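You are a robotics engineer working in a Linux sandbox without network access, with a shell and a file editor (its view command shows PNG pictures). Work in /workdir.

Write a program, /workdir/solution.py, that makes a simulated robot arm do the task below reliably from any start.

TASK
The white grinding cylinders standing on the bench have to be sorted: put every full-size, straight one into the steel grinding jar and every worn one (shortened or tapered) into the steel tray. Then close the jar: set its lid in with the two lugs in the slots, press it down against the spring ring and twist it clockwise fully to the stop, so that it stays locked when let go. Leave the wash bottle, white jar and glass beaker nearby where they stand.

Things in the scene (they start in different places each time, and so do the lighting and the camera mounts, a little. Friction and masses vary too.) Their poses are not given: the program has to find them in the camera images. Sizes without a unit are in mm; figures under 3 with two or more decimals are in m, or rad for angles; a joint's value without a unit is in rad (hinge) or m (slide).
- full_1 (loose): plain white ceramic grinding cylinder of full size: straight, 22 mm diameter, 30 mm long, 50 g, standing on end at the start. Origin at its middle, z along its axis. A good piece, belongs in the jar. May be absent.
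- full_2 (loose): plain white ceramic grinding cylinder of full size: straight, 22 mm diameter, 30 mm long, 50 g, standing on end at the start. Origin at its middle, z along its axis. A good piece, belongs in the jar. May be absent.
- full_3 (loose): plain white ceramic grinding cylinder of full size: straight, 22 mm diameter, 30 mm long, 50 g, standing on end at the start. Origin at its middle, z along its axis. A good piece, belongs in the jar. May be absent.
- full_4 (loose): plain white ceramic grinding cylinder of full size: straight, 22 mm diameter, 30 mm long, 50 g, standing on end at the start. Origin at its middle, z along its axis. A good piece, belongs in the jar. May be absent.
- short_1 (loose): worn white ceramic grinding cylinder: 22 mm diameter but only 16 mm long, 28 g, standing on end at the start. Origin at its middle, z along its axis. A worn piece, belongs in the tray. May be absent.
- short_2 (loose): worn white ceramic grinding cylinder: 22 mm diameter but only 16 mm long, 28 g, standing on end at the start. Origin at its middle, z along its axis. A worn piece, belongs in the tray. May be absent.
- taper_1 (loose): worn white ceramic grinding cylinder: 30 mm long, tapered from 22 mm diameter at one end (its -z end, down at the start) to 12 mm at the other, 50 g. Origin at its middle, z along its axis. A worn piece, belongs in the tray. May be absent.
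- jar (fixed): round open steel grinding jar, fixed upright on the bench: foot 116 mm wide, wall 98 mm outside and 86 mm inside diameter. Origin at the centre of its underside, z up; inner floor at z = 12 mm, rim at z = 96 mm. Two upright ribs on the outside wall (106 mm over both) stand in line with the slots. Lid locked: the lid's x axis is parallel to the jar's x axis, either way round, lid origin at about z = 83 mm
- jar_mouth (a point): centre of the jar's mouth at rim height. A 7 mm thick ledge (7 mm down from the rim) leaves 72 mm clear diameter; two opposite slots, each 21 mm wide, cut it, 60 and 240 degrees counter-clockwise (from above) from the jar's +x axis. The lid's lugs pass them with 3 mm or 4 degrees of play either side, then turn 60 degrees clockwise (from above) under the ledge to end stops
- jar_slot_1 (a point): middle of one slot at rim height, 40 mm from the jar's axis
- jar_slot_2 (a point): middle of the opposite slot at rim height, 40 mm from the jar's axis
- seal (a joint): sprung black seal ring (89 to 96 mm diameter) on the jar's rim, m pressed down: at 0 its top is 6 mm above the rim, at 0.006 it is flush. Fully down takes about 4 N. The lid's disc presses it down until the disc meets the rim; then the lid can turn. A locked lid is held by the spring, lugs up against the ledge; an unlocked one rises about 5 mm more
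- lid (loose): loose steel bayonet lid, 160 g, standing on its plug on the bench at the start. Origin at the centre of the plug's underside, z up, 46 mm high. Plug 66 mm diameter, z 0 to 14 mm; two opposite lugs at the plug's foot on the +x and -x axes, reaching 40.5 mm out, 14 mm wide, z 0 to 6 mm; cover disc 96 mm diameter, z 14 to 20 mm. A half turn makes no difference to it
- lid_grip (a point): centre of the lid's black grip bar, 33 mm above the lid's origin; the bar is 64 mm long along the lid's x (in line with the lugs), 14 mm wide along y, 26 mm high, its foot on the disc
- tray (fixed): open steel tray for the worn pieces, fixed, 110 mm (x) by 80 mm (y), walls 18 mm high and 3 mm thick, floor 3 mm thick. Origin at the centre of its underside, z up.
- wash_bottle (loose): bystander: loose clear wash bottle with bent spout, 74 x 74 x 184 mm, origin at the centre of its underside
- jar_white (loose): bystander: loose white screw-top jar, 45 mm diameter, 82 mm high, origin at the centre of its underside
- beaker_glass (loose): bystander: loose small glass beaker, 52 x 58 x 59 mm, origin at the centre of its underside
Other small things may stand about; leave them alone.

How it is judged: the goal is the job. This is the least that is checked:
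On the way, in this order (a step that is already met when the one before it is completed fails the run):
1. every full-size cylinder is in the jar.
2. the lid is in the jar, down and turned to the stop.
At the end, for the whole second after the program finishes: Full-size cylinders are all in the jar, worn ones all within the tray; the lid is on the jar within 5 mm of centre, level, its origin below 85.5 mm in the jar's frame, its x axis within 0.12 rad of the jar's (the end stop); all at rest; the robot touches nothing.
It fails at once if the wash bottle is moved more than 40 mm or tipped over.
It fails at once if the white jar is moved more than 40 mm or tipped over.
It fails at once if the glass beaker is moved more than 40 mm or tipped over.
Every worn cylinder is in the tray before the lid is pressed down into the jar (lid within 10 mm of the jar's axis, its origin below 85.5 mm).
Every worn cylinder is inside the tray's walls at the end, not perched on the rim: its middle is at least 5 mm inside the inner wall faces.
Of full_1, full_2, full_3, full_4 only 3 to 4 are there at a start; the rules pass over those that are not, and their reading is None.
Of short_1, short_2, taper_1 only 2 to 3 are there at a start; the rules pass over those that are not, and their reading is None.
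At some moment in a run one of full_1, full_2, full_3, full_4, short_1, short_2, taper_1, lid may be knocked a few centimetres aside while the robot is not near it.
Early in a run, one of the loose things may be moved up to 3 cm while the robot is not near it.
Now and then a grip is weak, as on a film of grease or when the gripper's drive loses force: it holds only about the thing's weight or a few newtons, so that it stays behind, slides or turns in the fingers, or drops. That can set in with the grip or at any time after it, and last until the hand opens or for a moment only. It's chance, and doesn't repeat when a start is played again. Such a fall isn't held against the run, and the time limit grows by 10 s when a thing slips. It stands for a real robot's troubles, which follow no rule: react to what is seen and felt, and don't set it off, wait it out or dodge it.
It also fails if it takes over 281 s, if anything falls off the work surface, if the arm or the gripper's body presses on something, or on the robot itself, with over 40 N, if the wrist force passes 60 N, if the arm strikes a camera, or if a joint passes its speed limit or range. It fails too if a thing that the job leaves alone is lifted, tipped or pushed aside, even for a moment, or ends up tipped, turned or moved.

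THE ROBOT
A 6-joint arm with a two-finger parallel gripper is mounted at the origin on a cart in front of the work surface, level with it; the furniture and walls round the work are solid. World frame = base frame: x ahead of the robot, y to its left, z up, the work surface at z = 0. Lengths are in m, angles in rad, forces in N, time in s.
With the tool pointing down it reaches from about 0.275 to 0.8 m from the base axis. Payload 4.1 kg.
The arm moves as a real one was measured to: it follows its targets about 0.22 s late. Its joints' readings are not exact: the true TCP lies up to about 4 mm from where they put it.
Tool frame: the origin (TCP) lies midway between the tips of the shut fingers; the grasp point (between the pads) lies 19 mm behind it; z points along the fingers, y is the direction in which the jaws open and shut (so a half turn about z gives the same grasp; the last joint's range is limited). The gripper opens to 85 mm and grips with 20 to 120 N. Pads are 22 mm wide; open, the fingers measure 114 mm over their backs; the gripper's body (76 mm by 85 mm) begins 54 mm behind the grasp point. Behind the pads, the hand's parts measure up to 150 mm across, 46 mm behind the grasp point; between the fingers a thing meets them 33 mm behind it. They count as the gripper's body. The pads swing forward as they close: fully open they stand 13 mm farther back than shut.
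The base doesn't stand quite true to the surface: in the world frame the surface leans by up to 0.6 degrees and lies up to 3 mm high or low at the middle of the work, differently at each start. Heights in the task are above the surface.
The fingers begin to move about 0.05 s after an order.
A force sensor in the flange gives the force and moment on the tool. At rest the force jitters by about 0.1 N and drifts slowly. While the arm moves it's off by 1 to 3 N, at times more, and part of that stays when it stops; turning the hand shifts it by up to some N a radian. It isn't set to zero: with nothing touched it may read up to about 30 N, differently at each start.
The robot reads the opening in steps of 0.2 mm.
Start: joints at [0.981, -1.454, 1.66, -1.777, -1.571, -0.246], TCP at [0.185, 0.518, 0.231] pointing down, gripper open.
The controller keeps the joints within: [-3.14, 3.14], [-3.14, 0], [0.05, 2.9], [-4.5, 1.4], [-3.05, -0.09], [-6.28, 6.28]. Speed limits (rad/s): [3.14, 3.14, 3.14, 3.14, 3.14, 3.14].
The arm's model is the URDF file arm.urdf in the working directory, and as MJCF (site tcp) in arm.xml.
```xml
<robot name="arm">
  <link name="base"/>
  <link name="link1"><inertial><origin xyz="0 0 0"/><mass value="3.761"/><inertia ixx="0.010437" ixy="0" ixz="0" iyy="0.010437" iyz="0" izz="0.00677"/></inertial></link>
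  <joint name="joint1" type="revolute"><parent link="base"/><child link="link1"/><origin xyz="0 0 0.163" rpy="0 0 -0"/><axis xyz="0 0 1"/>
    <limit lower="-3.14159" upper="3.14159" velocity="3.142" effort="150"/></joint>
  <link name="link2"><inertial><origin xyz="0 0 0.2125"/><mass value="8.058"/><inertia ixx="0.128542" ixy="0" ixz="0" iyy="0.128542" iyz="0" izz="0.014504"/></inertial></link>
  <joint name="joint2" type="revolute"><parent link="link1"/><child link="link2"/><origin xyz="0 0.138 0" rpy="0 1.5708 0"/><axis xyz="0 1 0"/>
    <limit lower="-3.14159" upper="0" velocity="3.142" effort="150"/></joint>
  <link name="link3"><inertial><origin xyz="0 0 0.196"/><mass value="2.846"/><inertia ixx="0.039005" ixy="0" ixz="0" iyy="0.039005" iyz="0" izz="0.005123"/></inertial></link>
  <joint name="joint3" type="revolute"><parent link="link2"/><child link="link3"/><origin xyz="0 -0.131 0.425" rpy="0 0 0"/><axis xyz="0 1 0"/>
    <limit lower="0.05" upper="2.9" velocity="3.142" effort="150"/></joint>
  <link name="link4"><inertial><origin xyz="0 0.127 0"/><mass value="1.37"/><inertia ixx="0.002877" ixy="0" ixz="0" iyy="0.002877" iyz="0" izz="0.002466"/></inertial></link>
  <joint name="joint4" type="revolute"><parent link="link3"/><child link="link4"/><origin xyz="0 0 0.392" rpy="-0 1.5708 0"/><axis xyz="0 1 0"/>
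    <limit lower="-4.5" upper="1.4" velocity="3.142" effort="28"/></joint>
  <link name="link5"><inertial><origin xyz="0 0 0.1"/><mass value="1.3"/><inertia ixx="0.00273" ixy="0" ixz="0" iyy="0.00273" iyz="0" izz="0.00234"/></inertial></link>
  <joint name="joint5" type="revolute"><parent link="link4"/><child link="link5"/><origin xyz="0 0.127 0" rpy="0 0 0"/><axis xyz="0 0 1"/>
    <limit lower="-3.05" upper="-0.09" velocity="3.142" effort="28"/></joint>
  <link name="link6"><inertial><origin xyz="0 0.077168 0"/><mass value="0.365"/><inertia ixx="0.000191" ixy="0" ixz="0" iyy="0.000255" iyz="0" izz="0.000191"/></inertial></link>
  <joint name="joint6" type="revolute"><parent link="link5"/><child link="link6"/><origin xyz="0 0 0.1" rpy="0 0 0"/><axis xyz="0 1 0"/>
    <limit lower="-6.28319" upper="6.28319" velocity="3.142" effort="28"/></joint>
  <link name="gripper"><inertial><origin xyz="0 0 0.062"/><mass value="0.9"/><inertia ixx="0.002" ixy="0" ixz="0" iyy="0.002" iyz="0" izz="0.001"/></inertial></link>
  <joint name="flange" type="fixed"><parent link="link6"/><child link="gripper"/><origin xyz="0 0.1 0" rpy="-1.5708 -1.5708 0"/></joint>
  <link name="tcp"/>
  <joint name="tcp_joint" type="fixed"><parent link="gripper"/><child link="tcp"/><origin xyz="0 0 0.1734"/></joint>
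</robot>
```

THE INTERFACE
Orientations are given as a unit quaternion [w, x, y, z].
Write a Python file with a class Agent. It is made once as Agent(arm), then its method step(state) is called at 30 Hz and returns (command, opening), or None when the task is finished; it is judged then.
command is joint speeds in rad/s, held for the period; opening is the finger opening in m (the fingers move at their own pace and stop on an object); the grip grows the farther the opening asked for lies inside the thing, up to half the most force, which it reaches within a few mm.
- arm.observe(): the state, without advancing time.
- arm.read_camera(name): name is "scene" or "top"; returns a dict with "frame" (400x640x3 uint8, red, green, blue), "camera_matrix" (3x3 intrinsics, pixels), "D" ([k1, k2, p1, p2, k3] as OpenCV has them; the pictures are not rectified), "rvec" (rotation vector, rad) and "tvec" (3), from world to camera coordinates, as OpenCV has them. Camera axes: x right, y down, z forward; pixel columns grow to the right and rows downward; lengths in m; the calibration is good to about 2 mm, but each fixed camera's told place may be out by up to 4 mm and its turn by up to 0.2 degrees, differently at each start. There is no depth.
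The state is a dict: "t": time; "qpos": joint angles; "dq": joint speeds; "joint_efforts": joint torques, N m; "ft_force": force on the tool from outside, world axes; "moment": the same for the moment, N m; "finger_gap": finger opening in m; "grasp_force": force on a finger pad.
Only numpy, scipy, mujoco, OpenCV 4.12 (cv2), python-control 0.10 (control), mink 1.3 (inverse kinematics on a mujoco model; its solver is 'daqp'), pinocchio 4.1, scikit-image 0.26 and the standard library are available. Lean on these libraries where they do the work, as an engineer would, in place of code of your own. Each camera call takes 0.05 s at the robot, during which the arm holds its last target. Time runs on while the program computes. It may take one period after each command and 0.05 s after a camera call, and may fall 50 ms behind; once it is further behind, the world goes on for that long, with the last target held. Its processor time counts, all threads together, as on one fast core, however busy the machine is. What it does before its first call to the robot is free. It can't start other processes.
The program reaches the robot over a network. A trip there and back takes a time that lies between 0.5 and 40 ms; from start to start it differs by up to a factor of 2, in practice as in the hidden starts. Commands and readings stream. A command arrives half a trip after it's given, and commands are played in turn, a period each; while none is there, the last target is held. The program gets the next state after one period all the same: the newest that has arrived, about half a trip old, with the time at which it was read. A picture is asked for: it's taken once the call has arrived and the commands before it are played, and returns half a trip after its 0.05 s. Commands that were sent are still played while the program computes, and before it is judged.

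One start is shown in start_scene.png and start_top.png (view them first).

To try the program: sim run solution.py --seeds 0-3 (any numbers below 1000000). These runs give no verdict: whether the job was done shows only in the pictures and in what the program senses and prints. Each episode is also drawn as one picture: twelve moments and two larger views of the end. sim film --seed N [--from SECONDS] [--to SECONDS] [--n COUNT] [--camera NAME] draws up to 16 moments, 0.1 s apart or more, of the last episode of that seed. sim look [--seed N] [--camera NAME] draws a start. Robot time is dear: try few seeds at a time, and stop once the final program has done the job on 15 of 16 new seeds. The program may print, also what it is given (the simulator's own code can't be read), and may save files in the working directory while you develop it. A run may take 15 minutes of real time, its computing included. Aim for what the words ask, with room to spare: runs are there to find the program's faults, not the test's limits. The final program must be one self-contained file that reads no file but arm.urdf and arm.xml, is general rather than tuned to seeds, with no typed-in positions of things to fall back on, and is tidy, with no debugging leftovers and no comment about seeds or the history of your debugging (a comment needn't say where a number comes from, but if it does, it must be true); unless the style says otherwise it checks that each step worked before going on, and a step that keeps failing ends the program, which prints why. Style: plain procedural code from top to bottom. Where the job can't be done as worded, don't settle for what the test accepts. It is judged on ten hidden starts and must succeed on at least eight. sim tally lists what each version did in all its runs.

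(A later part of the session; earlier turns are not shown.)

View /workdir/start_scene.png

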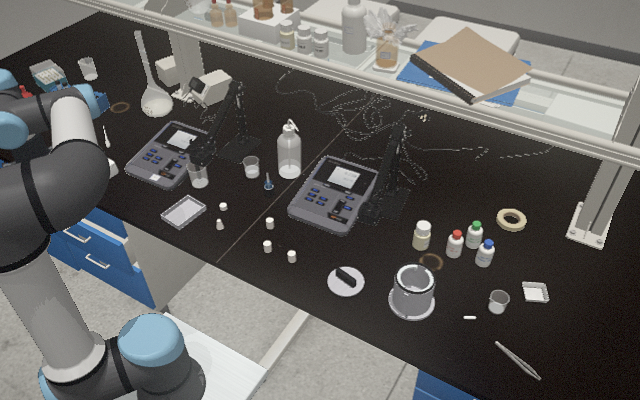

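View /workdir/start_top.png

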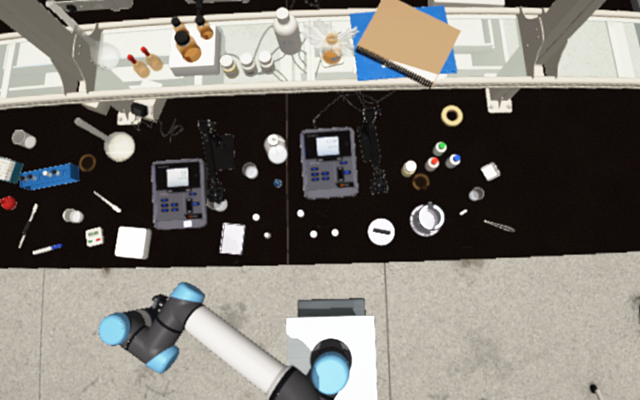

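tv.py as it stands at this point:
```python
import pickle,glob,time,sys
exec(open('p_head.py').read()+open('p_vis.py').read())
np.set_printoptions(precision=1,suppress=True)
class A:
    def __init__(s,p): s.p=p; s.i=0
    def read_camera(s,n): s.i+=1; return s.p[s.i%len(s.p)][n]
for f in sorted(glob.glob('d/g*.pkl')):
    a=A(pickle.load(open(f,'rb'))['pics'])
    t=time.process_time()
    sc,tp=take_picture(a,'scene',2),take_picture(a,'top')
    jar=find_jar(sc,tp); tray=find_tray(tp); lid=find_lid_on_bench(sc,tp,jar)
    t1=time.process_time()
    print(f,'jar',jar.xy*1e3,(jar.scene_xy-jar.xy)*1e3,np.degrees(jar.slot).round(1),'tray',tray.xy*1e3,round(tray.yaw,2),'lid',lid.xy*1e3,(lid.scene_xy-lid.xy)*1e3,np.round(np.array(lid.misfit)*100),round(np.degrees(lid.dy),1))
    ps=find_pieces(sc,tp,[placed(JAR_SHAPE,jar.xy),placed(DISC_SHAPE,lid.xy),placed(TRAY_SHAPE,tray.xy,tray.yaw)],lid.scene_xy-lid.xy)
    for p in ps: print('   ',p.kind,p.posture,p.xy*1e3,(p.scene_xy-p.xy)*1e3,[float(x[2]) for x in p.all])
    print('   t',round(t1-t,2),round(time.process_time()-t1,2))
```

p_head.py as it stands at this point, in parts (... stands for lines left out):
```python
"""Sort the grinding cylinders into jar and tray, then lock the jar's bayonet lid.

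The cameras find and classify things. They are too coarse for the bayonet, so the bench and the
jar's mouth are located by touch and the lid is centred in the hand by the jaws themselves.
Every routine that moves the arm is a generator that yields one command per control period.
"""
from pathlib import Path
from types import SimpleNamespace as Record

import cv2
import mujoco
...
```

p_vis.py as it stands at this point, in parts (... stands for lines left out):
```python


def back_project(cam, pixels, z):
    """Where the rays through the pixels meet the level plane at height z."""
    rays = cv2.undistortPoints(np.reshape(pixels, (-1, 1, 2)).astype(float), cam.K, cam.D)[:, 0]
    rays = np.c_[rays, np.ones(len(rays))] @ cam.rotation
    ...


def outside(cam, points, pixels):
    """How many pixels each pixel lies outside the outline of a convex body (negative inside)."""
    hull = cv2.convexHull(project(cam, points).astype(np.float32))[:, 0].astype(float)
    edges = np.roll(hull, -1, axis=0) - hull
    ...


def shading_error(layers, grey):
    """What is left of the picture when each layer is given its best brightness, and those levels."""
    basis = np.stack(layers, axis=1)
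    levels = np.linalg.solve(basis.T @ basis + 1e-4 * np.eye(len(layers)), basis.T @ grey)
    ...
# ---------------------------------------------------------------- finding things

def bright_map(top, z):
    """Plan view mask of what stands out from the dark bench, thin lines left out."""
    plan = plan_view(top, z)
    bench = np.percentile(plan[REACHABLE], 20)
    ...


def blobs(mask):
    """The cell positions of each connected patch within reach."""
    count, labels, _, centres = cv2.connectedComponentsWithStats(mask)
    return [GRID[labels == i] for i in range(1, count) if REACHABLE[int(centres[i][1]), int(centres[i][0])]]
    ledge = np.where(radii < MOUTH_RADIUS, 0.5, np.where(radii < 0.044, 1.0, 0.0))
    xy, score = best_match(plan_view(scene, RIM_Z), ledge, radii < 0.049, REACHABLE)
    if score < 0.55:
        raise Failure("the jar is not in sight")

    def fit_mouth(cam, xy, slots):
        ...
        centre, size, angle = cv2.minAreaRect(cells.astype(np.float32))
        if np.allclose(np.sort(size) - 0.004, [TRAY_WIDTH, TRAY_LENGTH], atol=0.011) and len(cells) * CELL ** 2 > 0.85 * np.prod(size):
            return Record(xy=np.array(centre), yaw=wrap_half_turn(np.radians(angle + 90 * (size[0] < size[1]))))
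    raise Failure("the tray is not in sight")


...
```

```bash
cd /workdir; cat > solution.py <<'E'
"""Sort the grinding cylinders into jar and tray, then lock the jar's bayonet lid.

The cameras find and classify the things. They are too coarse for the bayonet, so the jar's mouth
and the bench are located by touch, and the lid is centred in the hand by the jaws themselves.
Every routine that moves the arm is a generator that yields one command per control period.

A pose is [x, y, z, yaw, tilt about x, tilt about y]. The hand's yaw is the direction of the pads'
width, so the jaws shut at right angles to it. Lengths are in m, angles in rad, forces in N.
"""
from collections import Counter, deque
from types import SimpleNamespace as Record

import cv2
import mujoco
import numpy as np
from scipy.optimize import least_squares
from scipy.spatial.transform import Rotation
from scipy.special import expit

cv2.setNumThreads(1)

# The things.
PIECE_RADIUS = 0.011
PIECES = {"full": (0.030, 0.011), "short": (0.016, 0.011), "taper": (0.030, 0.006)}  # length, top radius
RIM_Z, SEAL_Z, MOUTH_RADIUS, RIB_RADIUS, FOOT_RADIUS = 0.096, 0.102, 0.036, 0.053, 0.058
DISC_RADIUS, DISC_BOTTOM, DISC_TOP = 0.048, 0.014, 0.020
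BAR_LENGTH, BAR_WIDTH, BAR_TOP = 0.064, 0.014, 0.046
TRAY_LENGTH, TRAY_WIDTH, TRAY_HEIGHT, TRAY_FLOOR = 0.110, 0.080, 0.018, 0.003
LOCK_TURN = np.radians(60)
PRESSED_Z = RIM_Z - DISC_BOTTOM  # the lid's height with its disc on the rim

# The robot and how it moves.
PERIOD = 1 / 30
JOINT_SPEED = 2.0
FREE_SPEED, CARRY_SPEED, FEEL_SPEED = 0.40, 0.22, 0.004
BUMP_FORCE = 20.0
FULLY_OPEN = 0.085
FINGER_THICKNESS = 0.0145
TRAVEL_Z = 0.135  # finger tips: clears the jar, also with a piece hanging low in the fingers
TIP_CLEARANCE = 0.003
LID_GRIP_Z = DISC_TOP + TIP_CLEARANCE

# Plan view of the space ahead of the robot.
CELL = 0.002
GRID = np.stack(np.meshgrid(np.arange(0.2, 0.85, CELL), np.arange(-0.75, 0.75, CELL), indexing="ij"), -1)
REACHABLE = (np.linalg.norm(GRID, axis=-1) > 0.275) & (np.linalg.norm(GRID, axis=-1) < 0.80)
SPECK = cv2.getStructuringElement(cv2.MORPH_ELLIPSE, (5, 5))

# Limits on the share of a thing's picture that its model leaves unexplained.
SURE_FIT, GOOD_FIT, POOR_FIT = 0.26, 0.36, 0.55


class Failure(Exception):
    """The job cannot go on; the message says why."""


class Mishap(Exception):
    """One try went wrong; look again and repeat it."""


def heading(angle):
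    return np.array([np.cos(angle), np.sin(angle)])


def wrap_half_turn(angle):
    return (angle + np.pi / 2) % np.pi - np.pi / 2


def distance(a, b):
    return np.linalg.norm(a - b, axis=-1)


def orientation(yaw, tilt):
    return (Rotation.from_rotvec([tilt[0], tilt[1], 0]) * Rotation.from_rotvec([0, 0, yaw])).as_matrix()


# ---------------------------------------------------------------- shapes, as sets of outline points

def ring(radius, z, count=20):
    angles = np.arange(count) * 2 * np.pi / count
    return np.c_[radius * np.cos(angles), radius * np.sin(angles), np.full(count, z)]


def box(length, width, bottom, top):
    return np.array([[x * length / 2, y * width / 2, z] for x in (-1, 1) for y in (-1, 1) for z in (bottom, top)])


def placed(points, xy, yaw=0.0, z=0.0, tilt=(0.0, 0.0)):
    return points @ orientation(yaw, tilt).T + [xy[0], xy[1], z]


def piece_ends(kind, posture):
    """The two end faces of a piece that stands, stands on its head, or lies along x."""
    length, top_radius = PIECES[kind]
    pitch = {"standing": 0, "inverted": np.pi, "lying": np.pi / 2 + np.arctan2(PIECE_RADIUS - top_radius, length)}
    ends = np.array([ring(PIECE_RADIUS, -length / 2), ring(top_radius, length / 2)])
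    ends = placed(ends, (0, 0), tilt=(0, pitch[posture]))
    return ends - [0, 0, ends[..., 2].min()]


JAR_SHAPE = np.vstack([ring(FOOT_RADIUS, 0), ring(FOOT_RADIUS, 0.012), ring(RIB_RADIUS, RIM_Z)])
DISC_SHAPE = np.vstack([ring(DISC_RADIUS, DISC_BOTTOM, 32), ring(DISC_RADIUS, DISC_TOP, 32)])
BAR_SHAPE = box(BAR_LENGTH, BAR_WIDTH, DISC_TOP, BAR_TOP)
TRAY_SHAPE = box(TRAY_LENGTH, TRAY_WIDTH, 0, TRAY_HEIGHT)


# ---------------------------------------------------------------- camera geometry and model fitting

def take_picture(arm, name, frames=1):
    """A camera's calibration with two images: grey keeps only white things, light also coloured ones."""
    shots = [arm.read_camera(name) for _ in range(frames)]
    colour = np.mean([shot["frame"] for shot in shots], axis=0, dtype=np.float32).transpose(2, 0, 1).copy()
    K, D, rvec, tvec = (np.asarray(shots[0][key], float) for key in ("camera_matrix", "D", "rvec", "tvec"))
    rotation = cv2.Rodrigues(rvec)[0]
    return Record(grey=colour.min(axis=0), light=colour.max(axis=0), K=K, D=D, rvec=rvec, tvec=tvec,
                  rotation=rotation, eye=-rotation.T @ tvec)


def project(cam, points):
    return cv2.projectPoints(np.reshape(points, (-1, 3)), cam.rvec, cam.tvec, cam.K, cam.D)[0][:, 0]


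def back_project(cam, pixels, z):
    """Where the rays through the pixels meet the level plane at height z."""
    rays = cv2.undistortPoints(np.reshape(pixels, (-1, 1, 2)).astype(float), cam.K, cam.D)[:, 0]
    rays = np.c_[rays, np.ones(len(rays))] @ cam.rotation
    return cam.eye[:2] + rays[:, :2] * ((z - cam.eye[2]) / rays[:, 2:])


def plan_view(cam, image, z):
    """The image resampled on GRID, true to scale for things at height z."""
    cell_to_ray = cam.rotation @ np.array([[0, CELL, GRID[0, 0, 0]], [CELL, 0, GRID[0, 0, 1]], [0, 0, z]])
    cell_to_ray[:, 2] += cam.tvec
    maps = cv2.initUndistortRectifyMap(cam.K, cam.D, np.linalg.inv(cell_to_ray), np.eye(3),
                                       GRID.shape[1::-1], cv2.CV_32F)
    return cv2.remap(image, *maps, cv2.INTER_LINEAR)


def hull_mask(shape, outline, margin):
    hull = cv2.convexHull(np.round(outline).astype(np.int32))
    mask = cv2.fillConvexPoly(np.zeros(shape, np.uint8), hull, 1)
    return cv2.polylines(mask, [hull], True, 1, max(1, 2 * margin)) > 0


def plan_mask(points, margin):
    """The cells of GRID within a margin of the points' outline."""
    return hull_mask(GRID.shape[:2], ((points - GRID[0, 0]) / CELL)[:, ::-1], round(margin / CELL))


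def pixels_around(cam, points, margin):
    """Coordinates and grey levels of the pixels within a margin of the points' outline."""
    rows, cols = np.nonzero(hull_mask(cam.grey.shape, project(cam, points), margin))
    return np.c_[cols, rows].astype(float), cam.grey[rows, cols]


def outside(cam, points, pixels):
    """How many pixels each pixel lies outside the outline of a convex body (negative inside)."""
    hull = cv2.convexHull(project(cam, points).astype(np.float32))[:, 0].astype(float)
    edges = np.roll(hull, -1, axis=0) - hull
    normals = edges[:, ::-1] * [1, -1] / (np.linalg.norm(edges, axis=1, keepdims=True) + 1e-9)
    return (pixels @ normals.T - np.sum(hull * normals, axis=1)).max(axis=1)


def cover(cam, points, pixels):
    """The share of each pixel that a convex body covers."""
    return expit(-outside(cam, points, pixels) / 0.33)


def shading_error(layers, grey):
    """What is left of the picture when each layer is given its best brightness, and those levels."""
    basis = np.stack(layers, axis=1)
    levels = np.linalg.solve(basis.T @ basis + 1e-4 * np.eye(len(layers)), basis.T @ grey)
    return basis @ levels - grey, levels


def refine(error, start, scale):
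    """Least squares from start; scale is each unknown's likely error, zero to hold it fixed."""
    free = np.diag(scale)[:, np.nonzero(scale)[0]]
    fit = least_squares(lambda step: error(start + free @ (step - 1)), np.ones(free.shape[1]),
                        diff_step=0.03, xtol=0.005, ftol=0.002, max_nfev=15)
    return start + free @ (fit.x - 1)


def bright_map(top, image, z, level=0.3):
    """Plan view mask of what stands out from the dark bench, thin lines left out."""
    plan = plan_view(top, image, z)
    bench = np.percentile(plan[REACHABLE], 20)
    return cv2.morphologyEx((plan > bench + level * (230 - bench)).astype(np.uint8), cv2.MORPH_OPEN, SPECK)


def blobs(mask):
    """The cell positions of each connected patch within reach."""
    count, labels, _, centres = cv2.connectedComponentsWithStats(mask.astype(np.uint8))
    return [GRID[labels == i] for i in range(1, count) if REACHABLE[int(centres[i][1]), int(centres[i][0])]]


def long_axis(cells):
    return np.linalg.eigh(np.cov(cells.T))[1][:, 1]


def match_rings(plan, radii, levels, allowed):
    """Best place and score for a pattern of concentric bands, with levels[i] between radii[i:i + 2]."""
    half = round(radii[-1] / CELL)
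    radius = np.hypot(*np.mgrid[-half:half + 1, -half:half + 1]) * CELL
    template = np.r_[0, levels, 0][np.digitize(radius, radii)].astype(np.float32)
    mask = ((radius >= radii[0]) & (radius < radii[-1])).astype(np.float32)
    score = cv2.matchTemplate(plan, template, cv2.TM_CCOEFF_NORMED, mask=mask)
    score = np.pad(np.nan_to_num(score, posinf=0, neginf=0), half) * allowed
    cell = np.unravel_index(score.argmax(), score.shape)
    return GRID[cell], score[cell]


# ---------------------------------------------------------------- finding jar, tray and lid

def fit_mouth(cam, xy, slot_angles):
    """The x, y and slot angle that best explain the bright, slotted ledge inside the black seal."""
    pixels, grey = pixels_around(cam, placed(ring(0.05, SEAL_Z), xy), 2)
    at_rim, at_seal = back_project(cam, pixels, RIM_Z), back_project(cam, pixels, SEAL_Z)
    keep = (distance(at_rim, xy) > 0.030) & (distance(at_seal, xy) < 0.0475)
    at_rim, at_seal, grey = at_rim[keep], at_seal[keep], grey[keep]
    wall_radius, seal_radius, half_slot, blur = 0.043, 0.0445, 0.0105, 0.0008

    def error(guess):
        offset = at_rim - guess[:2]
        radius = np.linalg.norm(offset, axis=1)
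        inside = expit((seal_radius - np.maximum(radius, distance(at_seal, guess[:2]))) / blur)
        slot = expit((half_slot - abs(offset @ heading(guess[2] + np.pi / 2))) / blur)
        ledge = inside * expit((radius - MOUTH_RADIUS) / blur) * (1 - slot * expit((wall_radius - radius) / blur))
        slopes = offset.T / wall_radius
        return shading_error([np.ones(len(grey)), inside, ledge, *(inside * slopes), *(ledge * slopes)], grey)[0]

    start = min((np.r_[xy, angle] for angle in slot_angles), key=lambda guess: np.sum(error(guess) ** 2))
    return refine(error, start, [0.002, 0.002, 0.05])


def find_jar(scene, top):
    """The jar's place, its slots' direction, and how far the scene camera sees it from the top camera."""
    xy, score = match_rings(plan_view(scene, scene.grey, RIM_Z), [0, MOUTH_RADIUS, 0.044, 0.049], [0.5, 1, 0], REACHABLE)
    if score < 0.5:
        raise Failure("the jar is not in sight")
    seen = fit_mouth(scene, xy, np.arange(0, np.pi, 0.1))
    seen = fit_mouth(scene, seen[:2], [seen[2]])
    xy = seen[:2]
    for _ in range(3):
        xy = fit_mouth(top, xy, [seen[2]])[:2]
    return Record(xy=xy, slot=seen[2], scene_shift=np.r_[seen[:2] - xy, 0], shape=placed(JAR_SHAPE, xy))


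def find_tray(top):
    for cells in blobs(bright_map(top, top.grey, TRAY_HEIGHT)):
        xy, size, angle = cv2.minAreaRect(cells.astype(np.float32))
        excess = np.sort(size) - [TRAY_WIDTH, TRAY_LENGTH]
        if np.all((excess > -0.007) & (excess < 0.015)) and len(cells) * CELL ** 2 > 0.85 * np.prod(size):
            yaw = wrap_half_turn(np.radians(angle + 90 * (size[0] < size[1])))
            return Record(xy=np.array(xy), yaw=yaw, shape=placed(TRAY_SHAPE, xy, yaw))
    raise Failure("the tray is not in sight")


def fit_lid(views, jar, pose, scale):
    """Refine the lid's pose in the given (camera, shift) views."""
    def at(shape, pose):
        return placed(shape, pose[:2], pose[3], pose[2], pose[4:])

    def error(pose):
        errors = [pose[4:] * 300]  # a level lid is the likeliest
        for cam, shift, pixels, grey, behind in windows:
            disc, bar = (cover(cam, at(shape, pose) + shift, pixels) for shape in (DISC_SHAPE, BAR_SHAPE))
            clear = (1 - disc) * (1 - bar)
            errors.append(shading_error([clear, clear * behind, disc * (1 - bar), bar], grey)[0])
        return np.concatenate(errors)

    for _ in range(2):
        windows = []
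        for cam, shift in views:
            pixels, grey = pixels_around(cam, at(DISC_SHAPE, pose) + shift, 2)
            windows.append((cam, shift, pixels, grey, cover(cam, jar.shape + shift, pixels)))
        pose = refine(error, pose, scale)
    return Record(xy=pose[:2], z=pose[2], yaw=pose[3], tilt=pose[4:], shape=at(DISC_SHAPE, pose),
                  misfit=np.std(error(pose)) / np.std(np.concatenate([window[3] for window in windows])))


def guess_lid(top, xy, z):
    """A first pose from the dark bar, for a lid near xy at about height z; None if there is no bar."""
    plan = plan_view(top, top.grey, z + (DISC_TOP + BAR_TOP) / 2)
    near = distance(GRID, xy) < 0.05
    filled = cv2.morphologyEx(plan, cv2.MORPH_CLOSE, cv2.getStructuringElement(cv2.MORPH_ELLIPSE, (17, 17)))
    dark = cv2.morphologyEx((near & (filled > 80) & (plan < 0.5 * filled)).astype(np.uint8), cv2.MORPH_OPEN, SPECK)
    bar = max(blobs(dark), key=len, default=[])
    if len(bar) < 80:
        return None
    axis = long_axis(bar)
    return np.r_[bar.mean(axis=0), z, np.arctan2(axis[1], axis[0]), 0, 0]


def find_lid(scene, top, jar):
    """The lid, on the bench or on the jar; 'flat' tells that it stands on its plug on the bench."""
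    views = [(top, np.zeros(3)), (scene, jar.scene_shift)]
    on_bench, _ = match_rings(plan_view(top, top.grey, DISC_TOP), [0.038, DISC_RADIUS, 0.056], [1, 0],
                              REACHABLE & (distance(GRID, jar.xy) > 0.08))
    guesses = [guess_lid(top, on_bench, 0.0), guess_lid(top, jar.xy, RIM_Z - 0.008)]
    fits = [fit_lid(views, jar, guess, [0.003, 0.003, 0.003, 0.1, 0.05, 0.05]) for guess in guesses if guess is not None]
    lid = min(fits, key=lambda fit: fit.misfit, default=None)
    if lid is None or lid.misfit > POOR_FIT:
        raise Failure("the lid is not in sight, or does not lie bar up")
    flat = lid.z < 0.007 and np.linalg.norm(lid.tilt) < 0.15
    if flat:
        lid = fit_lid(views[:1], jar, np.r_[lid.xy, 0, lid.yaw, 0, 0], [0.003, 0.003, 0, 0.1, 0, 0])
    lid.flat = flat
    return lid


# ---------------------------------------------------------------- finding and classifying the pieces

def piece_window(cam, xy, others, shift):
    """The pixels in which a piece near xy may show, without those of its neighbours."""
    pixels, grey = pixels_around(cam, placed(np.vstack([ring(0.021, 0), ring(0.018, 0.03)]), xy) + shift, 1)
    keep = np.all([outside(cam, shape + shift, pixels) > 1 for shape in others], axis=0)
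    return pixels[keep], grey[keep]


def piece_error(cam, ends, pixels, grey):
    """Picture error of a piece with one shade for its side and one for the end that faces the camera."""
    near_end = ends[np.argmin(distance(ends.mean(axis=1), cam.eye))]
    body, face = cover(cam, ends, pixels), cover(cam, near_end, pixels)
    error, (bench, side, end) = shading_error([1 - body, body - face, face], grey)
    dimmest = bench + 0.3 * (grey.max() - bench)  # the dark bench must not pass for shaded ceramic
    return error + max(dimmest - side, 0) * (body - face) + max(dimmest - end, 0) * face


def identify_piece(scene, top, xy, others, scene_shift, kinds):
    """Fit each kind of piece in each posture to both pictures and return the best fit."""
    top_window = piece_window(top, xy, others, np.zeros(3))
    scene_window = piece_window(scene, xy, others, scene_shift)
    if len(top_window[1]) < 40:
        return None
    hidden = len(scene_window[1]) < 40
    spread = np.std(np.r_[top_window[1], scene_window[1]])

    def fit(kind, posture):
        ends = piece_ends(kind, posture)

        def error(guess):  # x, y, yaw, and the cameras' further disagreement
            shape = placed(ends, guess[:2], guess[2])
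            in_scene = [] if hidden else piece_error(scene, shape + scene_shift + np.r_[guess[3:], 0], *scene_window)
            return np.r_[piece_error(top, shape, *top_window), in_scene, guess[3:] / 0.0002]

        lying = posture == "lying"
        yaws = np.arange(0, 2 * np.pi if kind == "taper" else np.pi, np.pi / 8) if lying else [0.0]
        start = min((np.r_[xy, yaw, 0, 0] for yaw in yaws), key=lambda guess: np.sum(error(guess) ** 2))
        best = refine(error, start, [0.003, 0.003, 0.3 * lying, 0.003, 0.003])
        return Record(kind=kind, lying=lying, xy=best[:2], yaw=best[2], shape=placed(ends, best[:2], best[2]),
                      misfit=np.sqrt(np.mean(error(best) ** 2)) / spread)

    fits = [fit(kind, "standing") for kind in kinds]
    if min(f.misfit for f in fits) > SURE_FIT:
        fits += [fit(kind, "lying") for kind in kinds] + [fit(kind, "inverted") for kind in kinds if kind == "taper"]
    return min(fits, key=lambda f: f.misfit)


def hidden_by(top, shape, margin):
    """The cells of a plan view at the pieces' height that a shape takes up in the top camera."""
    return plan_mask(back_project(top, project(top, shape), 0.02), margin)


def find_pieces(scene, top, fixtures, scene_shift, kinds):
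    """Everything of a cylinder's size on the open bench, each with its best fit."""
    mask = bright_map(top, top.grey, 0.02)
    for shape in fixtures:
        mask[hidden_by(top, shape, 0.003)] = 0
    spots = []
    for cells in blobs(cv2.morphologyEx(mask, cv2.MORPH_OPEN, SPECK)):
        width, length = sorted(cv2.minAreaRect(cells.astype(np.float32))[1])
        if 0.015 < width < 0.036 and length < 0.040:
            spots.append(cells.mean(axis=0))
        elif 0.015 < width < 0.036 and length < 0.068:  # may be two that touch
            along = (cells - cells.mean(axis=0)) @ long_axis(cells)
            spots += [cells[along < 0].mean(axis=0), cells[along >= 0].mean(axis=0)]
    pieces = []
    for xy in spots:
        neighbours = [placed(piece_ends("full", "standing"), other) for other in spots if 0 < distance(other, xy) < 0.08]
        pieces.append(identify_piece(scene, top, xy, neighbours + fixtures, scene_shift, kinds))
    return [piece for piece in pieces if piece]


def survey(bot, kinds):
    """Look at the bench from the parking pose: the lid, the pieces of the given kinds, and all obstacles."""
    scene, top = take_picture(bot.arm, "scene", 2), take_picture(bot.arm, "top")
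    lid = find_lid(scene, top, bot.jar)
    fixtures = [bot.jar.shape, bot.tray.shape, lid.shape]
    found = find_pieces(scene, top, fixtures, bot.jar.scene_shift, kinds) if kinds else []
    return Record(scene=scene, top=top, lid=lid, obstacles=bright_map(top, top.light, 0.02, level=0.18) > 0,
                  pieces=[piece for piece in found if piece.misfit < GOOD_FIT],
                  doubtful=[piece for piece in found if GOOD_FIT <= piece.misfit < POOR_FIT])


def has_moved(bot, view, thing):
    """Whether the thing has left its place since the survey, or another has come close to it."""
    now = take_picture(bot.arm, "scene")
    shift = bot.jar.scene_shift
    pixels, before = pixels_around(view.scene, placed(ring(0.06, 0.005), thing.xy) + shift, 1)
    after = now.grey[pixels[:, 1].astype(int), pixels[:, 0].astype(int)]
    bench = np.percentile(before, 10)
    gone = (before > bench + 90) & (after < bench + 25) & (outside(now, thing.shape + shift, pixels) < 1)
    come = (before < bench + 25) & (after > bench + 75)
    return gone.sum() + come.sum() > 10


# ---------------------------------------------------------------- moving the arm

def tool_frame(bot, joints):
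    bot.data.qpos[:] = joints
    mujoco.mj_kinematics(bot.model, bot.data)
    site = bot.data.site("tcp")
    return site.xpos.copy(), site.xmat.reshape(3, 3).copy()


def tip_position(bot):
    return tool_frame(bot, bot.state["qpos"])[0]


def wrench(bot):
    return np.r_[bot.state["ft_force"], bot.state["moment"]]


def command(bot, pose):
    """The command that takes the joint targets to the pose in one period, speed limit permitting."""
    rotation = orientation(pose[3], pose[4:]) @ np.diag([1, -1, -1])
    joints, jacobian = bot.joints.copy(), np.zeros((6, 6))
    for _ in range(2):
        position, current = tool_frame(bot, joints)
        mujoco.mj_comPos(bot.model, bot.data)
        mujoco.mj_jacSite(bot.model, bot.data, jacobian[:3], jacobian[3:], bot.model.site("tcp").id)
        turn = Rotation.from_matrix(rotation @ current.T).as_rotvec()
        joints += np.linalg.solve(jacobian, np.r_[pose[:3] - position, turn])
    speeds = (joints - bot.joints) / PERIOD
    speeds /= max(1.0, abs(speeds).max() / JOINT_SPEED)
    bot.joints = bot.joints + speeds * PERIOD
    bot.pose = np.array(pose)
    return speeds, bot.opening


def pose_at(bot, xy, z, yaw, tilt=(0.0, 0.0)):
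    """The hand's pose for a place as the top camera sees it, with height and tilt taken from the bench."""
    xy = xy + bot.camera_offset
    return np.r_[xy, z + bot.bench @ np.r_[1, xy], yaw, tilt[0] + bot.bench[2], tilt[1] - bot.bench[1]]


def at_height(bot, z):
    """The present pose with the finger tips at z above the bench."""
    return np.r_[bot.pose[:2], z + bot.bench @ np.r_[1, bot.pose[:2]], bot.pose[3:]]


def wait(bot, seconds):
    for _ in range(round(seconds / PERIOD)):
        yield command(bot, bot.pose)


def settle(bot):
    """Wait for the arm to catch up with its target and return the wrench at rest."""
    yield from wait(bot, 0.3)
    for _ in range(20):
        if distance(tip_position(bot), bot.pose[:3]) < 0.0004:
            break
        yield command(bot, bot.pose)
    return np.mean(bot.recent, axis=0)


def back_off(bot, direction, gap):
    """Cancel the travel still under way and stand off from the contact."""
    yield command(bot, np.r_[tip_position(bot) - direction * gap, bot.pose[3:]])
    yield from wait(bot, 0.3)


def move(bot, goal, speed=FREE_SPEED):
    """A straight, smooth move that is given up if the hand runs into something."""
    start, rest = bot.pose, wrench(bot)
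    length, turn = distance(goal[:3], start[:3]), abs(goal[3:] - start[3:]).max()
    direction = (goal[:3] - start[:3]) / max(length, 1e-6)
    steps = int(np.ceil(max(1.875 * length / speed, np.sqrt(1.8 * length / speed), 1.2 * np.sqrt(turn), 0.2) / PERIOD))
    for s in np.arange(1, steps + 1) / steps:
        push = wrench(bot)[:3] - rest[:3]
        if np.linalg.norm(push) > BUMP_FORCE and push @ direction < 0:
            yield from back_off(bot, direction, 0.01)
            raise Mishap("the hand ran into something")
        yield command(bot, start + (goal - start) * s ** 3 * (10 - 15 * s + 6 * s * s))


def feel(bot, direction, travel, speed=FEEL_SPEED, force=2.5, stand_off=0.002):
    """Creep along a direction; return where the tip met something, or None if it met nothing."""
    rest = yield from settle(bot)
    steps = int(np.ceil(travel / speed / PERIOD))
    for step in range(steps + 9):
        if (rest - wrench(bot))[:3] @ direction > force:
            contact = tip_position(bot)
            yield from back_off(bot, direction, stand_off)
            return contact
        yield command(bot, bot.pose + np.r_[direction, 0, 0, 0] * (travel / steps if step < steps else 0))
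    return None


DOWN = np.array([0.0, 0.0, -1.0])


def rise(bot, z=TRAVEL_Z, speed=FREE_SPEED):
    if at_height(bot, z)[2] > bot.pose[2]:
        yield from move(bot, at_height(bot, z), speed)


def park(bot):
    """Go back to the start pose, where the arm hides nothing from the cameras."""
    yield from rise(bot)
    yield from move(bot, bot.parking)
    yield from wait(bot, 0.2)


def set_jaws(bot, opening, speed=0.07):
    """Move the jaws gently and give them time to come to rest."""
    start = bot.state["finger_gap"]
    for bot.opening in np.linspace(start, opening, int(abs(opening - start) / speed / PERIOD) + 2):
        yield command(bot, bot.pose)
    yield from wait(bot, 0.25)


def grip(bot, least, most):
    """Shut the jaws and check that they hold something of the right width firmly."""
    yield from set_jaws(bot, max(least - 0.008, 0.0))
    gap, force = bot.state["finger_gap"], bot.state["grasp_force"]
    if not least < gap < most or force < 15:
        raise Mishap(f"bad grip ({gap * 1000:.1f} mm, {force:.0f} N)")
    return gap


def holds(bot):
    return bot.state["finger_gap"] > bot.opening + 0.003


def let_go(bot, by):
    yield from set_jaws(bot, min(bot.state["finger_gap"] + by, FULLY_OPEN), speed=0.04)


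# ---------------------------------------------------------------- calibration by touch

def touch_jar(bot):
    """Touch the ledge from inside, between the slots, and tie the camera's frame to the arm's."""
    yaw = wrap_half_turn(bot.jar.slot + np.pi / 4)
    bot.opening = 0.0
    yield from move(bot, pose_at(bot, bot.jar.xy, TRAVEL_Z, yaw))
    yield from move(bot, at_height(bot, RIM_Z - 0.012))
    centre = bot.pose.copy()
    for angle in (yaw, yaw + np.pi / 2):
        axis = np.r_[heading(angle), 0]
        contacts = []
        for direction in (axis, -axis):
            yield from move(bot, centre + np.r_[direction * 0.009, 0, 0, 0])
            contacts.append((yield from feel(bot, direction, 0.030, speed=0.009)))
        if any(contact is None for contact in contacts) or not 0.030 < distance(*contacts) < 0.060:
            raise Mishap("the jar's mouth was not felt where it was seen")
        print("chord", distance(*contacts))
        centre[:3] += axis * (axis @ (np.mean(contacts, axis=0) - centre[:3]))
    bot.camera_offset = centre[:2] - bot.jar.xy
    yield from move(bot, centre)
    yield from rise(bot)


def free_spots(bot, view):
    """Three places far apart on the bare bench, among the job's things."""
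    things = np.array([thing.xy for thing in (bot.jar, bot.tray, view.lid, *view.pieces)])
    room = cv2.distanceTransform((~view.obstacles).astype(np.uint8), cv2.DIST_L2, 5) * CELL
    among = plan_mask(np.vstack([things, things - [0.07, 0]]), 0.0)
    cells = GRID[among & REACHABLE & (room > 0.042) & (distance(GRID, bot.jar.xy) > 0.11)]
    if len(cells) < 3:
        raise Failure("there is no bare bench to touch")
    corners = cv2.convexHull(cells.astype(np.float32))[:, 0].astype(float)
    spots = max(combinations(corners, 3), key=lambda three: abs(np.linalg.det(np.c_[three, np.ones(3)])))
    return sorted(spots, key=lambda xy: distance(xy, bot.jar.xy))


def touch_bench(bot, view):
    """Touch the bench in three places and fit its plane."""
    contacts = []
    for xy in free_spots(bot, view):
        away = xy - bot.jar.xy  # the hand's narrow side faces the jar
        yaw = wrap_half_turn(np.arctan2(away[1], away[0])) if np.linalg.norm(away) < 0.16 else 0.0
        yield from move(bot, pose_at(bot, xy, TRAVEL_Z, yaw))
        yield from move(bot, at_height(bot, 0.012))
        contacts.append((yield from feel(bot, DOWN, 0.024)))
        yield from rise(bot)
        if contacts[-1] is None:
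            raise Mishap("the bench was not felt")
    contacts = np.array(contacts)
    plane = np.linalg.lstsq(np.c_[np.ones(3), contacts[:, :2]], contacts[:, 2], rcond=None)[0]
    if np.linalg.norm(plane[1:]) > 0.025:
        raise Mishap("the bench does not feel level")
    bot.bench = plane


# ---------------------------------------------------------------- sorting

def choose_grasp(bot, view, piece):
    """The yaw, tilt and opening that keep fingers and hand farthest from the piece's surroundings."""
    near = view.obstacles & (distance(GRID, piece.xy) < 0.13) & ~hidden_by(view.top, piece.shape, 0.006)
    low = np.any([hidden_by(view.top, thing.shape, 0.008) for thing in (bot.tray, bot.jar, view.lid, *view.pieces)], axis=0)
    tall = np.vstack([GRID[near & ~low], placed(ring(RIB_RADIUS, 0, 40), bot.jar.xy)[:, :2]]) - piece.xy
    everything = np.vstack([GRID[near] - piece.xy, tall])

    def clearance(points, yaw, half_size):
        local = abs(points @ np.c_[heading(yaw), heading(yaw + np.pi / 2)]) - half_size
        return np.min(np.linalg.norm(np.maximum(local, 0), axis=1) + np.minimum(local.max(axis=1), 0))

    def merit(grasp):
        yaw, lean, opening = grasp
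        play = (opening - width(yaw)) / 2
        fingers = clearance(everything, yaw, [0.011 + 0.03 * abs(lean), opening / 2 + FINGER_THICKNESS])
        hand = clearance(tall - heading(yaw) * 0.08 * lean, yaw, [0.038, 0.075])
        return min(fingers, 0.012) + min(hand, 0.012) + 3 * min(fingers, hand, 0.002) + 0.5 * play \
            - 0.03 * abs(lean) - 0.001 * abs(yaw)

    def width(yaw):
        return np.ptp(piece.shape[..., :2] @ heading(yaw + np.pi / 2))

    if piece.lying:
        yaws = wrap_half_turn(piece.yaw + np.array([0] if piece.kind == "taper" else [0, np.pi / 2]))
    else:
        yaws = np.radians(np.arange(-90, 90, 10))
    grasps = [(yaw, lean, width(yaw) + 2 * play) for yaw in yaws for lean in (0, -0.35, 0.35) for play in (0.012, 0.006)]
    yaw, lean, opening = max(grasps, key=merit)
    return yaw, lean * heading(yaw + np.pi / 2), opening


def reach_over(bot, view, thing, pose):
    """Hover over a thing and make sure that it still lies as it was seen."""
    yield from rise(bot)
    yield from move(bot, pose)
    yield from settle(bot)
    if not has_moved(bot, view, thing):
        bot.suspect = None
    elif bot.suspect is None or distance(bot.suspect, thing.xy) > 0.003:
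        bot.suspect = thing.xy  # if the next survey shows it here again, the change was shadow or arm
        raise Mishap("something has moved since the last look")


def pick_piece(bot, view, piece):
    yaw, tilt, bot.opening = choose_grasp(bot, view, piece)
    yield from reach_over(bot, view, piece, pose_at(bot, piece.xy, TRAVEL_Z, yaw, tilt))
    yield from move(bot, at_height(bot, TIP_CLEARANCE + 0.011 * np.linalg.norm(tilt)), CARRY_SPEED)
    yield from settle(bot)
    return (yield from grip(bot, 0.0205 if piece.kind == "full" else 0.011, 0.033))


def carry(bot, piece, pose):
    """Move with a piece in hand; if it falls, note where."""
    for step in move(bot, pose, CARRY_SPEED):
        if piece.fell_at is None and not holds(bot):
            piece.fell_at = tip_position(bot)[:2] - bot.camera_offset
        yield step
    if piece.fell_at is not None:
        raise Mishap(f"the {piece.kind} piece slipped from the fingers")


def put_in_jar(bot, view, piece, count):
    """Carry low, so that a fall is short, climb beside the jar and let go inside the mouth."""
    jar = bot.jar
    away = (piece.xy - jar.xy) / distance(piece.xy, jar.xy)
    beside = jar.xy + away * 0.12
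    over_lid = distance(np.linspace(piece.xy, beside, 30), view.lid.xy).min() < 0.09
    low = 0.075 if over_lid else 0.05
    yaw = bot.pose[3]
    if distance(piece.xy, jar.xy) > 0.15:
        yield from carry(bot, piece, at_height(bot, low))
        yield from carry(bot, piece, pose_at(bot, beside, low, yaw))
    yield from carry(bot, piece, at_height(bot, TRAVEL_Z))
    spot = jar.xy + heading(yaw) * 0.007 * (-1) ** count  # alternate sides, so that no tower grows
    yield from carry(bot, piece, pose_at(bot, spot, TRAVEL_Z, yaw))
    yield from carry(bot, piece, at_height(bot, RIM_Z - 0.012))
    yield from settle(bot)
    yield from let_go(bot, 0.007)


def put_in_tray(bot, view, piece, count, gap):
    """Carry low to the next free place in the tray and set the piece down."""
    tray = bot.tray
    spot = tray.xy + heading(tray.yaw) * 0.030 * (count % 3 - 1)
    path = np.linspace(piece.xy, spot, 30)
    z = TRAVEL_Z if min(distance(path, thing.xy).min() for thing in (bot.jar, view.lid)) < 0.11 else 0.05
    yield from carry(bot, piece, at_height(bot, z))
    yield from carry(bot, piece, pose_at(bot, spot, z, tray.yaw))
    sag = 0.028 if abs(bot.state["finger_gap"] - gap) > 0.001 else 0.013  # how far it may have slid in the fingers
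    yield from carry(bot, piece, at_height(bot, TRAY_FLOOR + TIP_CLEARANCE + sag))
    yield from feel(bot, DOWN, sag - 0.001, speed=0.005, stand_off=0.001)
    yield from let_go(bot, 0.008)


def recover(bot, mishap):
    """Let go of whatever is in hand and clear the cameras' view."""
    print(f"{bot.state['t']:.0f} s: {mishap}")
    yield from let_go(bot, 0.012)
    yield from park(bot)


def sort_pieces(bot, view):
    """Move the pieces until a fresh look shows the bench empty and all are accounted for; return that look."""
    expected = Counter(piece.kind for piece in view.pieces)
    first_obstacles = view.obstacles
    done, fell_in = Counter(), Counter()
    for _ in range(10):
        try:
            for piece in sorted(view.pieces, key=lambda piece: (piece.kind == "full", distance(piece.xy, bot.jar.xy))):
                piece.fell_at = None
                gap = yield from pick_piece(bot, view, piece)
                if piece.kind == "full":
                    yield from put_in_jar(bot, view, piece, done["full"])
                else:
                    yield from put_in_tray(bot, view, piece, done["short"] + done["taper"], gap)
                done[piece.kind] += 1
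            yield from park(bot)
        except Mishap as mishap:
            container = bot.jar if piece.kind == "full" else bot.tray
            if piece.fell_at is not None and distance(piece.fell_at, container.xy) < 0.08:
                fell_in[piece.kind] += 1
            yield from recover(bot, mishap)

        view = survey(bot, list(expected - done or expected))
        if sum((expected - done).values()) > len(view.pieces):  # one is badly seen: trust what is new on the bench
            view.pieces += [piece for piece in view.doubtful
                            if not first_obstacles[distance(GRID, piece.xy) < 0.004].any()]
        if not view.pieces:
            if expected - done - fell_in:
                raise Failure(f"lost from sight: {dict(expected - done - fell_in)}")
            return view
    raise Failure("the pieces could not be sorted")


# ---------------------------------------------------------------- closing the jar

def lower_onto_bar(bot, view, lid, yaw):
    """Bring the open jaws down around the lid's bar."""
    tips = placed(np.array([0, 0, LID_GRIP_Z + (0 if lid.flat else 0.004)]), lid.xy, 0, lid.z, lid.tilt)
    bot.opening = FULLY_OPEN
    yield from reach_over(bot, view, lid, pose_at(bot, tips[:2], tips[2] + 0.11, yaw, lid.tilt))
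    yield from move(bot, at_height(bot, tips[2]), CARRY_SPEED)
    yield from settle(bot)


def grip_bar(bot, size):
    yield from grip(bot, size - 0.002, size + 0.002)


def lift_lid(bot, xy, yaw):
    """Carry the lid to a place, high enough to clear the jar even if it has slid to the finger tips."""
    z = SEAL_Z + BAR_TOP + 0.002
    yield from rise(bot, z, CARRY_SPEED)
    if holds(bot):
        yield from move(bot, pose_at(bot, xy, z, yaw), CARRY_SPEED)
    if not holds(bot):
        raise Mishap("the lid slipped from the fingers")


def put_lid_back(bot):
    """Set the lid in hand down where it stood at first."""
    yield from lift_lid(bot, bot.lid_home, bot.pose[3])
    yield from move(bot, at_height(bot, BAR_TOP + 0.004), CARRY_SPEED)
    yield from feel(bot, DOWN, BAR_TOP - DISC_TOP + 0.004, speed=0.005, stand_off=0.0005)
    yield from let_go(bot, 0.02)


def fetch_stray_lid(bot, view):
    """Move a lid that lies askew on the jar, or too close to it, back to the open bench."""
    lid = view.lid
    away = lid.xy - bot.jar.xy
    by_ends = lid.z < RIM_Z / 2 and abs(away @ heading(lid.yaw)) < abs(away @ heading(lid.yaw + np.pi / 2))
    yield from lower_onto_bar(bot, view, lid, wrap_half_turn(lid.yaw + by_ends * np.pi / 2))
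    yield from grip_bar(bot, BAR_LENGTH if by_ends else BAR_WIDTH)
    yield from put_lid_back(bot)


def pick_lid(bot, view):
    """Squeeze the bar end to end and then grip it across, which centres the lid on the hand's axis."""
    yaw = wrap_half_turn(view.lid.yaw)
    yield from lower_onto_bar(bot, view, view.lid, yaw - np.copysign(np.pi / 2, yaw))
    yield from grip_bar(bot, BAR_LENGTH)
    yield from let_go(bot, 0.021)
    yield from move(bot, np.r_[bot.pose[:3], yaw, bot.pose[4:]])
    yield from settle(bot)
    yield from grip_bar(bot, BAR_WIDTH)


def give_way(bot, push):
    """One period's sideways travel that eases a side load."""
    return (push[:2] - np.clip(push[:2], -4, 4)) * 1.2e-4 * PERIOD


def press_lid(bot, rest):
    """Push the lid down until it stands firm, and return its height there if it sits in the hand as gripped."""
    while True:
        push = wrench(bot) - rest
        z = tip_position(bot)[2] - at_height(bot, LID_GRIP_Z)[2]
        if not holds(bot):
            raise Mishap("the lid slipped from the fingers")
        if push[2] > (9.0 if z < PRESSED_Z + 0.011 else 4.0):
            yield from back_off(bot, DOWN, 0.0)
            return z
        if z < PRESSED_Z - 0.007:
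            raise Mishap("the lid met nothing")
        yield command(bot, bot.pose + np.r_[give_way(bot, push), -FEEL_SPEED * PERIOD, 0, 0, 0])


def insert_lid(bot):
    """Lower the lugs through the slots and press the disc onto the rim; return the wrench free of contact."""
    yaw = bot.pose[3] + wrap_half_turn(bot.jar.slot - bot.pose[3])
    yield from lift_lid(bot, bot.jar.xy, yaw)
    rest = yield from settle(bot)
    z = yield from press_lid(bot, rest)
    for turn, along, across in ((0.05, 0, 0), (-0.05, 0, 0), (0, 1, 0), (0, -1, 0), (0, 0, 1), (0, 0, -1)):
        if abs(z - RIM_Z) > 0.002:
            break
        print(f"{bot.state['t']:.0f} s: the lid stands on the ledge, trying beside")
        xy = bot.jar.xy + 0.0025 * (along * heading(yaw) + across * heading(yaw + np.pi / 2))
        yield from move(bot, at_height(bot, RIM_Z + LID_GRIP_Z + 0.003))
        yield from move(bot, pose_at(bot, xy, RIM_Z + LID_GRIP_Z + 0.003, yaw + turn))
        rest = yield from settle(bot)
        z = yield from press_lid(bot, rest)
    print("pressed", z)
    if z > PRESSED_Z + 0.003:
        yield from put_lid_back(bot)
        raise Mishap("the lid did not go in")
    return rest


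def twist_lid(bot, rest):
    """Turn the pressed lid clockwise until the stop is felt, then unload it and let go."""
    stop = bot.pose[3] + wrap_half_turn(bot.jar.slot - LOCK_TURN / 2 - bot.pose[3]) - LOCK_TURN / 2
    while (wrench(bot) - rest)[5] < 0.7 and bot.pose[3] > stop - 0.2:
        push = wrench(bot) - rest
        lift = (push[2] - np.clip(push[2], 6, 10)) * 4e-5
        rate = np.clip(2 * (bot.pose[3] - stop - 0.05), 0.08, 0.35)
        yield command(bot, bot.pose + np.r_[give_way(bot, push), lift * PERIOD, -rate * PERIOD, 0, 0])
    felt = (wrench(bot) - rest)[5] >= 0.7
    rotation = tool_frame(bot, bot.state["qpos"])[1]
    short_of_stop = wrap_half_turn(np.arctan2(rotation[1, 0], rotation[0, 0]) - stop)
    print("stop", felt, np.degrees(short_of_stop))
    yield command(bot, np.r_[bot.pose[:3], stop + short_of_stop + 0.003, bot.pose[4:]])
    yield from wait(bot, 0.3)
    yield from let_go(bot, 0.02)
    if not felt or short_of_stop > 0.07:
        raise Mishap("the lid's stop was not felt where it should be")


def close_jar(bot, view):
    """Work on the lid from wherever it lies until the stop has been felt and the cameras agree."""
    jar, stop_felt = bot.jar, False
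    for _ in range(7):
        lid = view.lid
        print("lid", lid.xy - jar.xy, lid.z, lid.tilt, lid.misfit, np.degrees(wrap_half_turn(lid.yaw - jar.slot + LOCK_TURN)))
        to_go = wrap_half_turn(lid.yaw - jar.slot + LOCK_TURN / 2) + LOCK_TURN / 2
        seated = distance(lid.xy, jar.xy) < 0.006 and lid.z < RIM_Z - 0.005 and -0.15 < to_go < LOCK_TURN + 0.15
        if seated and stop_felt and abs(to_go) < 0.08:
            return
        stop_felt = False
        try:
            if seated:
                yield from lower_onto_bar(bot, view, lid, wrap_half_turn(lid.yaw))
                rest = yield from settle(bot)
                yield from grip_bar(bot, BAR_WIDTH)
                yield from press_lid(bot, rest)
                yield from twist_lid(bot, rest)
                stop_felt = True
            elif lid.flat and distance(lid.xy, jar.xy) > 0.135:
                yield from pick_lid(bot, view)
                rest = yield from insert_lid(bot)
                yield from twist_lid(bot, rest)
                stop_felt = True
            else:
                yield from fetch_stray_lid(bot, view)
            yield from park(bot)
        except Mishap as mishap:
            yield from recover(bot, mishap)
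        view = survey(bot, [])
    raise Failure("the lid could not be locked")


# ---------------------------------------------------------------- the job

def do_job(bot):
    bot.joints = np.array(bot.state["qpos"], float)
    position, rotation = tool_frame(bot, bot.joints)
    bot.parking = bot.pose = np.r_[position, np.arctan2(rotation[1, 0], rotation[0, 0]), 0, 0]

    scene, top = take_picture(bot.arm, "scene", 3), take_picture(bot.arm, "top")
    bot.jar, bot.tray = find_jar(scene, top), find_tray(top)
    view = survey(bot, list(PIECES))
    bot.lid_home = view.lid.xy
    kinds = Counter(piece.kind for piece in view.pieces)
    print("found", dict(kinds))
    if not (3 <= kinds["full"] <= 4 and 2 <= kinds["short"] + kinds["taper"] <= 3):
        raise Failure("that is not a possible set of pieces")

    for _ in range(3):
        try:
            yield from touch_jar(bot)
            yield from touch_bench(bot, view)
            break
        except Mishap as mishap:
            yield from recover(bot, mishap)
            view = survey(bot, list(kinds))
    else:
        raise Failure("the jar and the bench could not be located by touch")
    print("cal", bot.state["t"], bot.camera_offset, bot.bench)

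    view = yield from sort_pieces(bot, view)
    yield from close_jar(bot, view)
    print(f"{bot.state['t']:.0f} s: pieces sorted, lid locked")


class Agent:
    def __init__(self, arm):
        model = mujoco.MjModel.from_xml_path("arm.xml")
        self.bot = Record(arm=arm, model=model, data=mujoco.MjData(model), opening=FULLY_OPEN, suspect=None,
                          camera_offset=np.zeros(2), bench=np.zeros(3), recent=deque(maxlen=3))
        self.job = do_job(self.bot)

    def step(self, state):
        self.bot.state = state
        self.bot.recent.append(wrench(self.bot))
        try:
            return next(self.job, None)
        except (Failure, Mishap) as reason:
            print(f"{state['t']:.0f} s: giving up: {reason}")
            return None
E
sed -i 's/^from types import/from itertools import combinations\nfrom types import/' solution.py
cat > tv.py <<'E'
import pickle,glob,time,sys
from solution import *
np.set_printoptions(precision=1,suppress=True,linewidth=200)
class A:
    def __init__(s,p): s.p=p; s.i=0
    def read_camera(s,n): s.i+=1; return s.p[s.i%len(s.p)][n]
for f in sorted(glob.glob('d/g*.pkl')):
    a=A(pickle.load(open(f,'rb'))['pics'])
    t=time.process_time()
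    sc,tp=take_picture(a,'scene',2),take_picture(a,'top')
    bot=Record(arm=a,jar=find_jar(sc,tp),tray=find_tray(tp))
    v=survey(bot,list(PIECES))
    t1=time.process_time()
    print(f,'t',round(t1-t,2),'lid',v.lid.xy*1e3,v.lid.flat,round(v.lid.misfit,2),''.join(p.kind[0]+'L'*p.lying for p in v.pieces),max(p.misfit for p in v.pieces).round(2),'doubt',[(p.xy*1e3,p.misfit.round(2)) for p in v.doubtful])
    print('   spots',np.array(free_spots(bot,v)).ravel()*1e3)
    print('   grasp',[(round(np.degrees(g[0])),round(float(np.linalg.norm(g[1])),2),round(g[2]*1e3)) for g in (choose_grasp(bot,v,p) for p in v.pieces)],round(time.process_time()-t1,2))
E
OMP_NUM_THREADS=1 python3 tv.py
```

```text
d/g00_0.pkl t 1.18 lid [ 435.6 -175.8] True 0.18 ftffssf 0.22 doubt []
   spots [ 386. -294.  530.   48.  380.  284.]
   grasp [(0, 0.0, 46), (0, 0.0, 46), (0, 0.0, 46), (0, 0.0, 46), (0, 0.0, 46), (-20, 0.0, 46), (0, 0.0, 46)] 0.39
d/g01_0.pkl t 1.0 lid [ 494.8 -362.7] True 0.19 fffst 0.19 doubt []
   spots [ 410. -318.  532.   46.  388.  280.]
   grasp [(0, 0.0, 46), (0, 0.0, 46), (0, 0.0, 46), (-10, 0.0, 46), (0, 0.0, 46)] 0.3
d/g02_1067.pkl t 1.19 lid [ 487.3 -366.1] True 0.2 fftsfsf 0.23 doubt []
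   spots [ 402. -320.  528.   40.  386.  280.]
   grasp [(0, 0.0, 46), (0, 0.0, 46), (0, 0.0, 46), (0, 0.0, 46), (0, 0.0, 46), (0, 0.0, 46), (0, 0.0, 46)] 0.36
d/g03_1080.pkl t 1.4 lid [ 422.7 -202.5] True 0.21 fstfsf 0.2 doubt []
   spots [ 384. -300.  532.  114.  384.  266.]
   grasp [(0, 0.0, 46), (0, 0.0, 46), (0, 0.0, 46), (0, 0.0, 46), (0, 0.0, 46), (0, 0.0, 46)] 0.28
d/g04_1093.pkl t 0.75 lid [ 478.6 -375.1] True 0.23 sffsff 0.23 doubt []
   spots [ 398. -320.  524.  120.  382.  288.]
   grasp [(0, 0.0, 46), (0, 0.0, 46), (0, 0.0, 46), (0, 0.0, 46), (0, 0.0, 46), (0, 0.0, 46)] 0.28
d/g05_1106.pkl t 1.74 lid [ 446.6 -183.9] True 0.25 fsfffst 0.26 doubt []
   spots [ 384. -294.  514.   48.  382.  282.]
   grasp [(0, 0.0, 46), (0, 0.0, 46), (0, 0.0, 46), (-20, 0.0, 46), (-70, 0.0, 46), (0, 0.0, 46), (30, 0.35, 46)] 0.35
d/g06_1119.pkl t 1.58 lid [ 502.1 -372.3] True 0.22 fffsstf 0.2 doubt []
   spots [ 416. -328.  530.   44.  384.  262.]
   grasp [(0, 0.0, 46), (0, 0.0, 46), (0, 0.0, 46), (0, 0.0, 46), (0, 0.0, 46), (0, 0.0, 46), (0, 0.0, 46)] 0.42
d/g07_1132.pkl t 1.38 lid [ 444.4 -181.7] True 0.2 stfff 0.19 doubt []
   spots [ 392. -288.  526.   44.  386.  272.]
   grasp [(0, 0.0, 46), (0, 0.0, 46), (0, 0.0, 46), (0, 0.0, 46), (-10, 0.0, 46)] 0.29
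d/g08_1145.pkl t 0.96 lid [ 493.7 -376.2] True 0.27 ssffft 0.21 doubt []
   spots [ 408. -330.  526.   46.  384.  272.]
   grasp [(0, 0.0, 46), (10, 0.0, 46), (0, 0.0, 46), (0, 0.0, 46), (0, 0.0, 46), (0, 0.0, 46)] 0.33
d/g09_1158.pkl t 2.15 lid [ 455.7 -196.4] True 0.21 sftfsff 0.23 doubt []
   spots [ 408. -290.  532.   42.  390.  284.]
   grasp [(0, 0.0, 46), (0, 0.0, 46), (0, 0.0, 46), (0, 0.0, 46), (0, 0.0, 46), (0, 0.0, 46), (0, 0.0, 46)] 0.35
d/g10_1171.pkl t 1.05 lid [ 481.  -379.1] True 0.18 ssfftf 0.17 doubt []
   spots [ 404. -324.  530.   40.  386.  286.]
   grasp [(0, 0.0, 46), (0, 0.0, 46), (0, 0.0, 46), (0, 0.0, 46), (-10, 0.0, 46), (0, 0.0, 46)] 0.3
d/g11_1184.pkl t 1.07 lid [ 459.6 -361.7] True 0.21 ffffts 0.19 doubt []
   spots [ 378. -314.  518.  208.  376.  262.]
   grasp [(0, 0.0, 46), (0, 0.0, 46), (0, 0.0, 46), (0, 0.0, 46), (0, 0.0, 46), (0, 0.0, 46)] 0.34
d/g12_1197.pkl t 1.71 lid [ 428.7 -178.2] True 0.31 tfffsfs 0.21 doubt []
   spots [ 386. -306.  518.   30.  384.  274.]
   grasp [(0, 0.0, 46), (0, 0.0, 46), (0, 0.0, 46), (0, 0.0, 46), (0, 0.0, 46), (0, 0.0, 46), (0, 0.0, 46)] 0.35
d/g13_1210.pkl t 1.45 lid [ 452.4 -183.5] True 0.22 fffssft 0.19 doubt []
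   spots [ 390. -280.  518.   38.  388.  280.]
   grasp [(0, 0.0, 46), (0, 0.0, 46), (30, 0.0, 46), (0, 0.0, 46), (0, 0.0, 46), (0, 0.0, 46), (0, 0.0, 46)] 0.38
```

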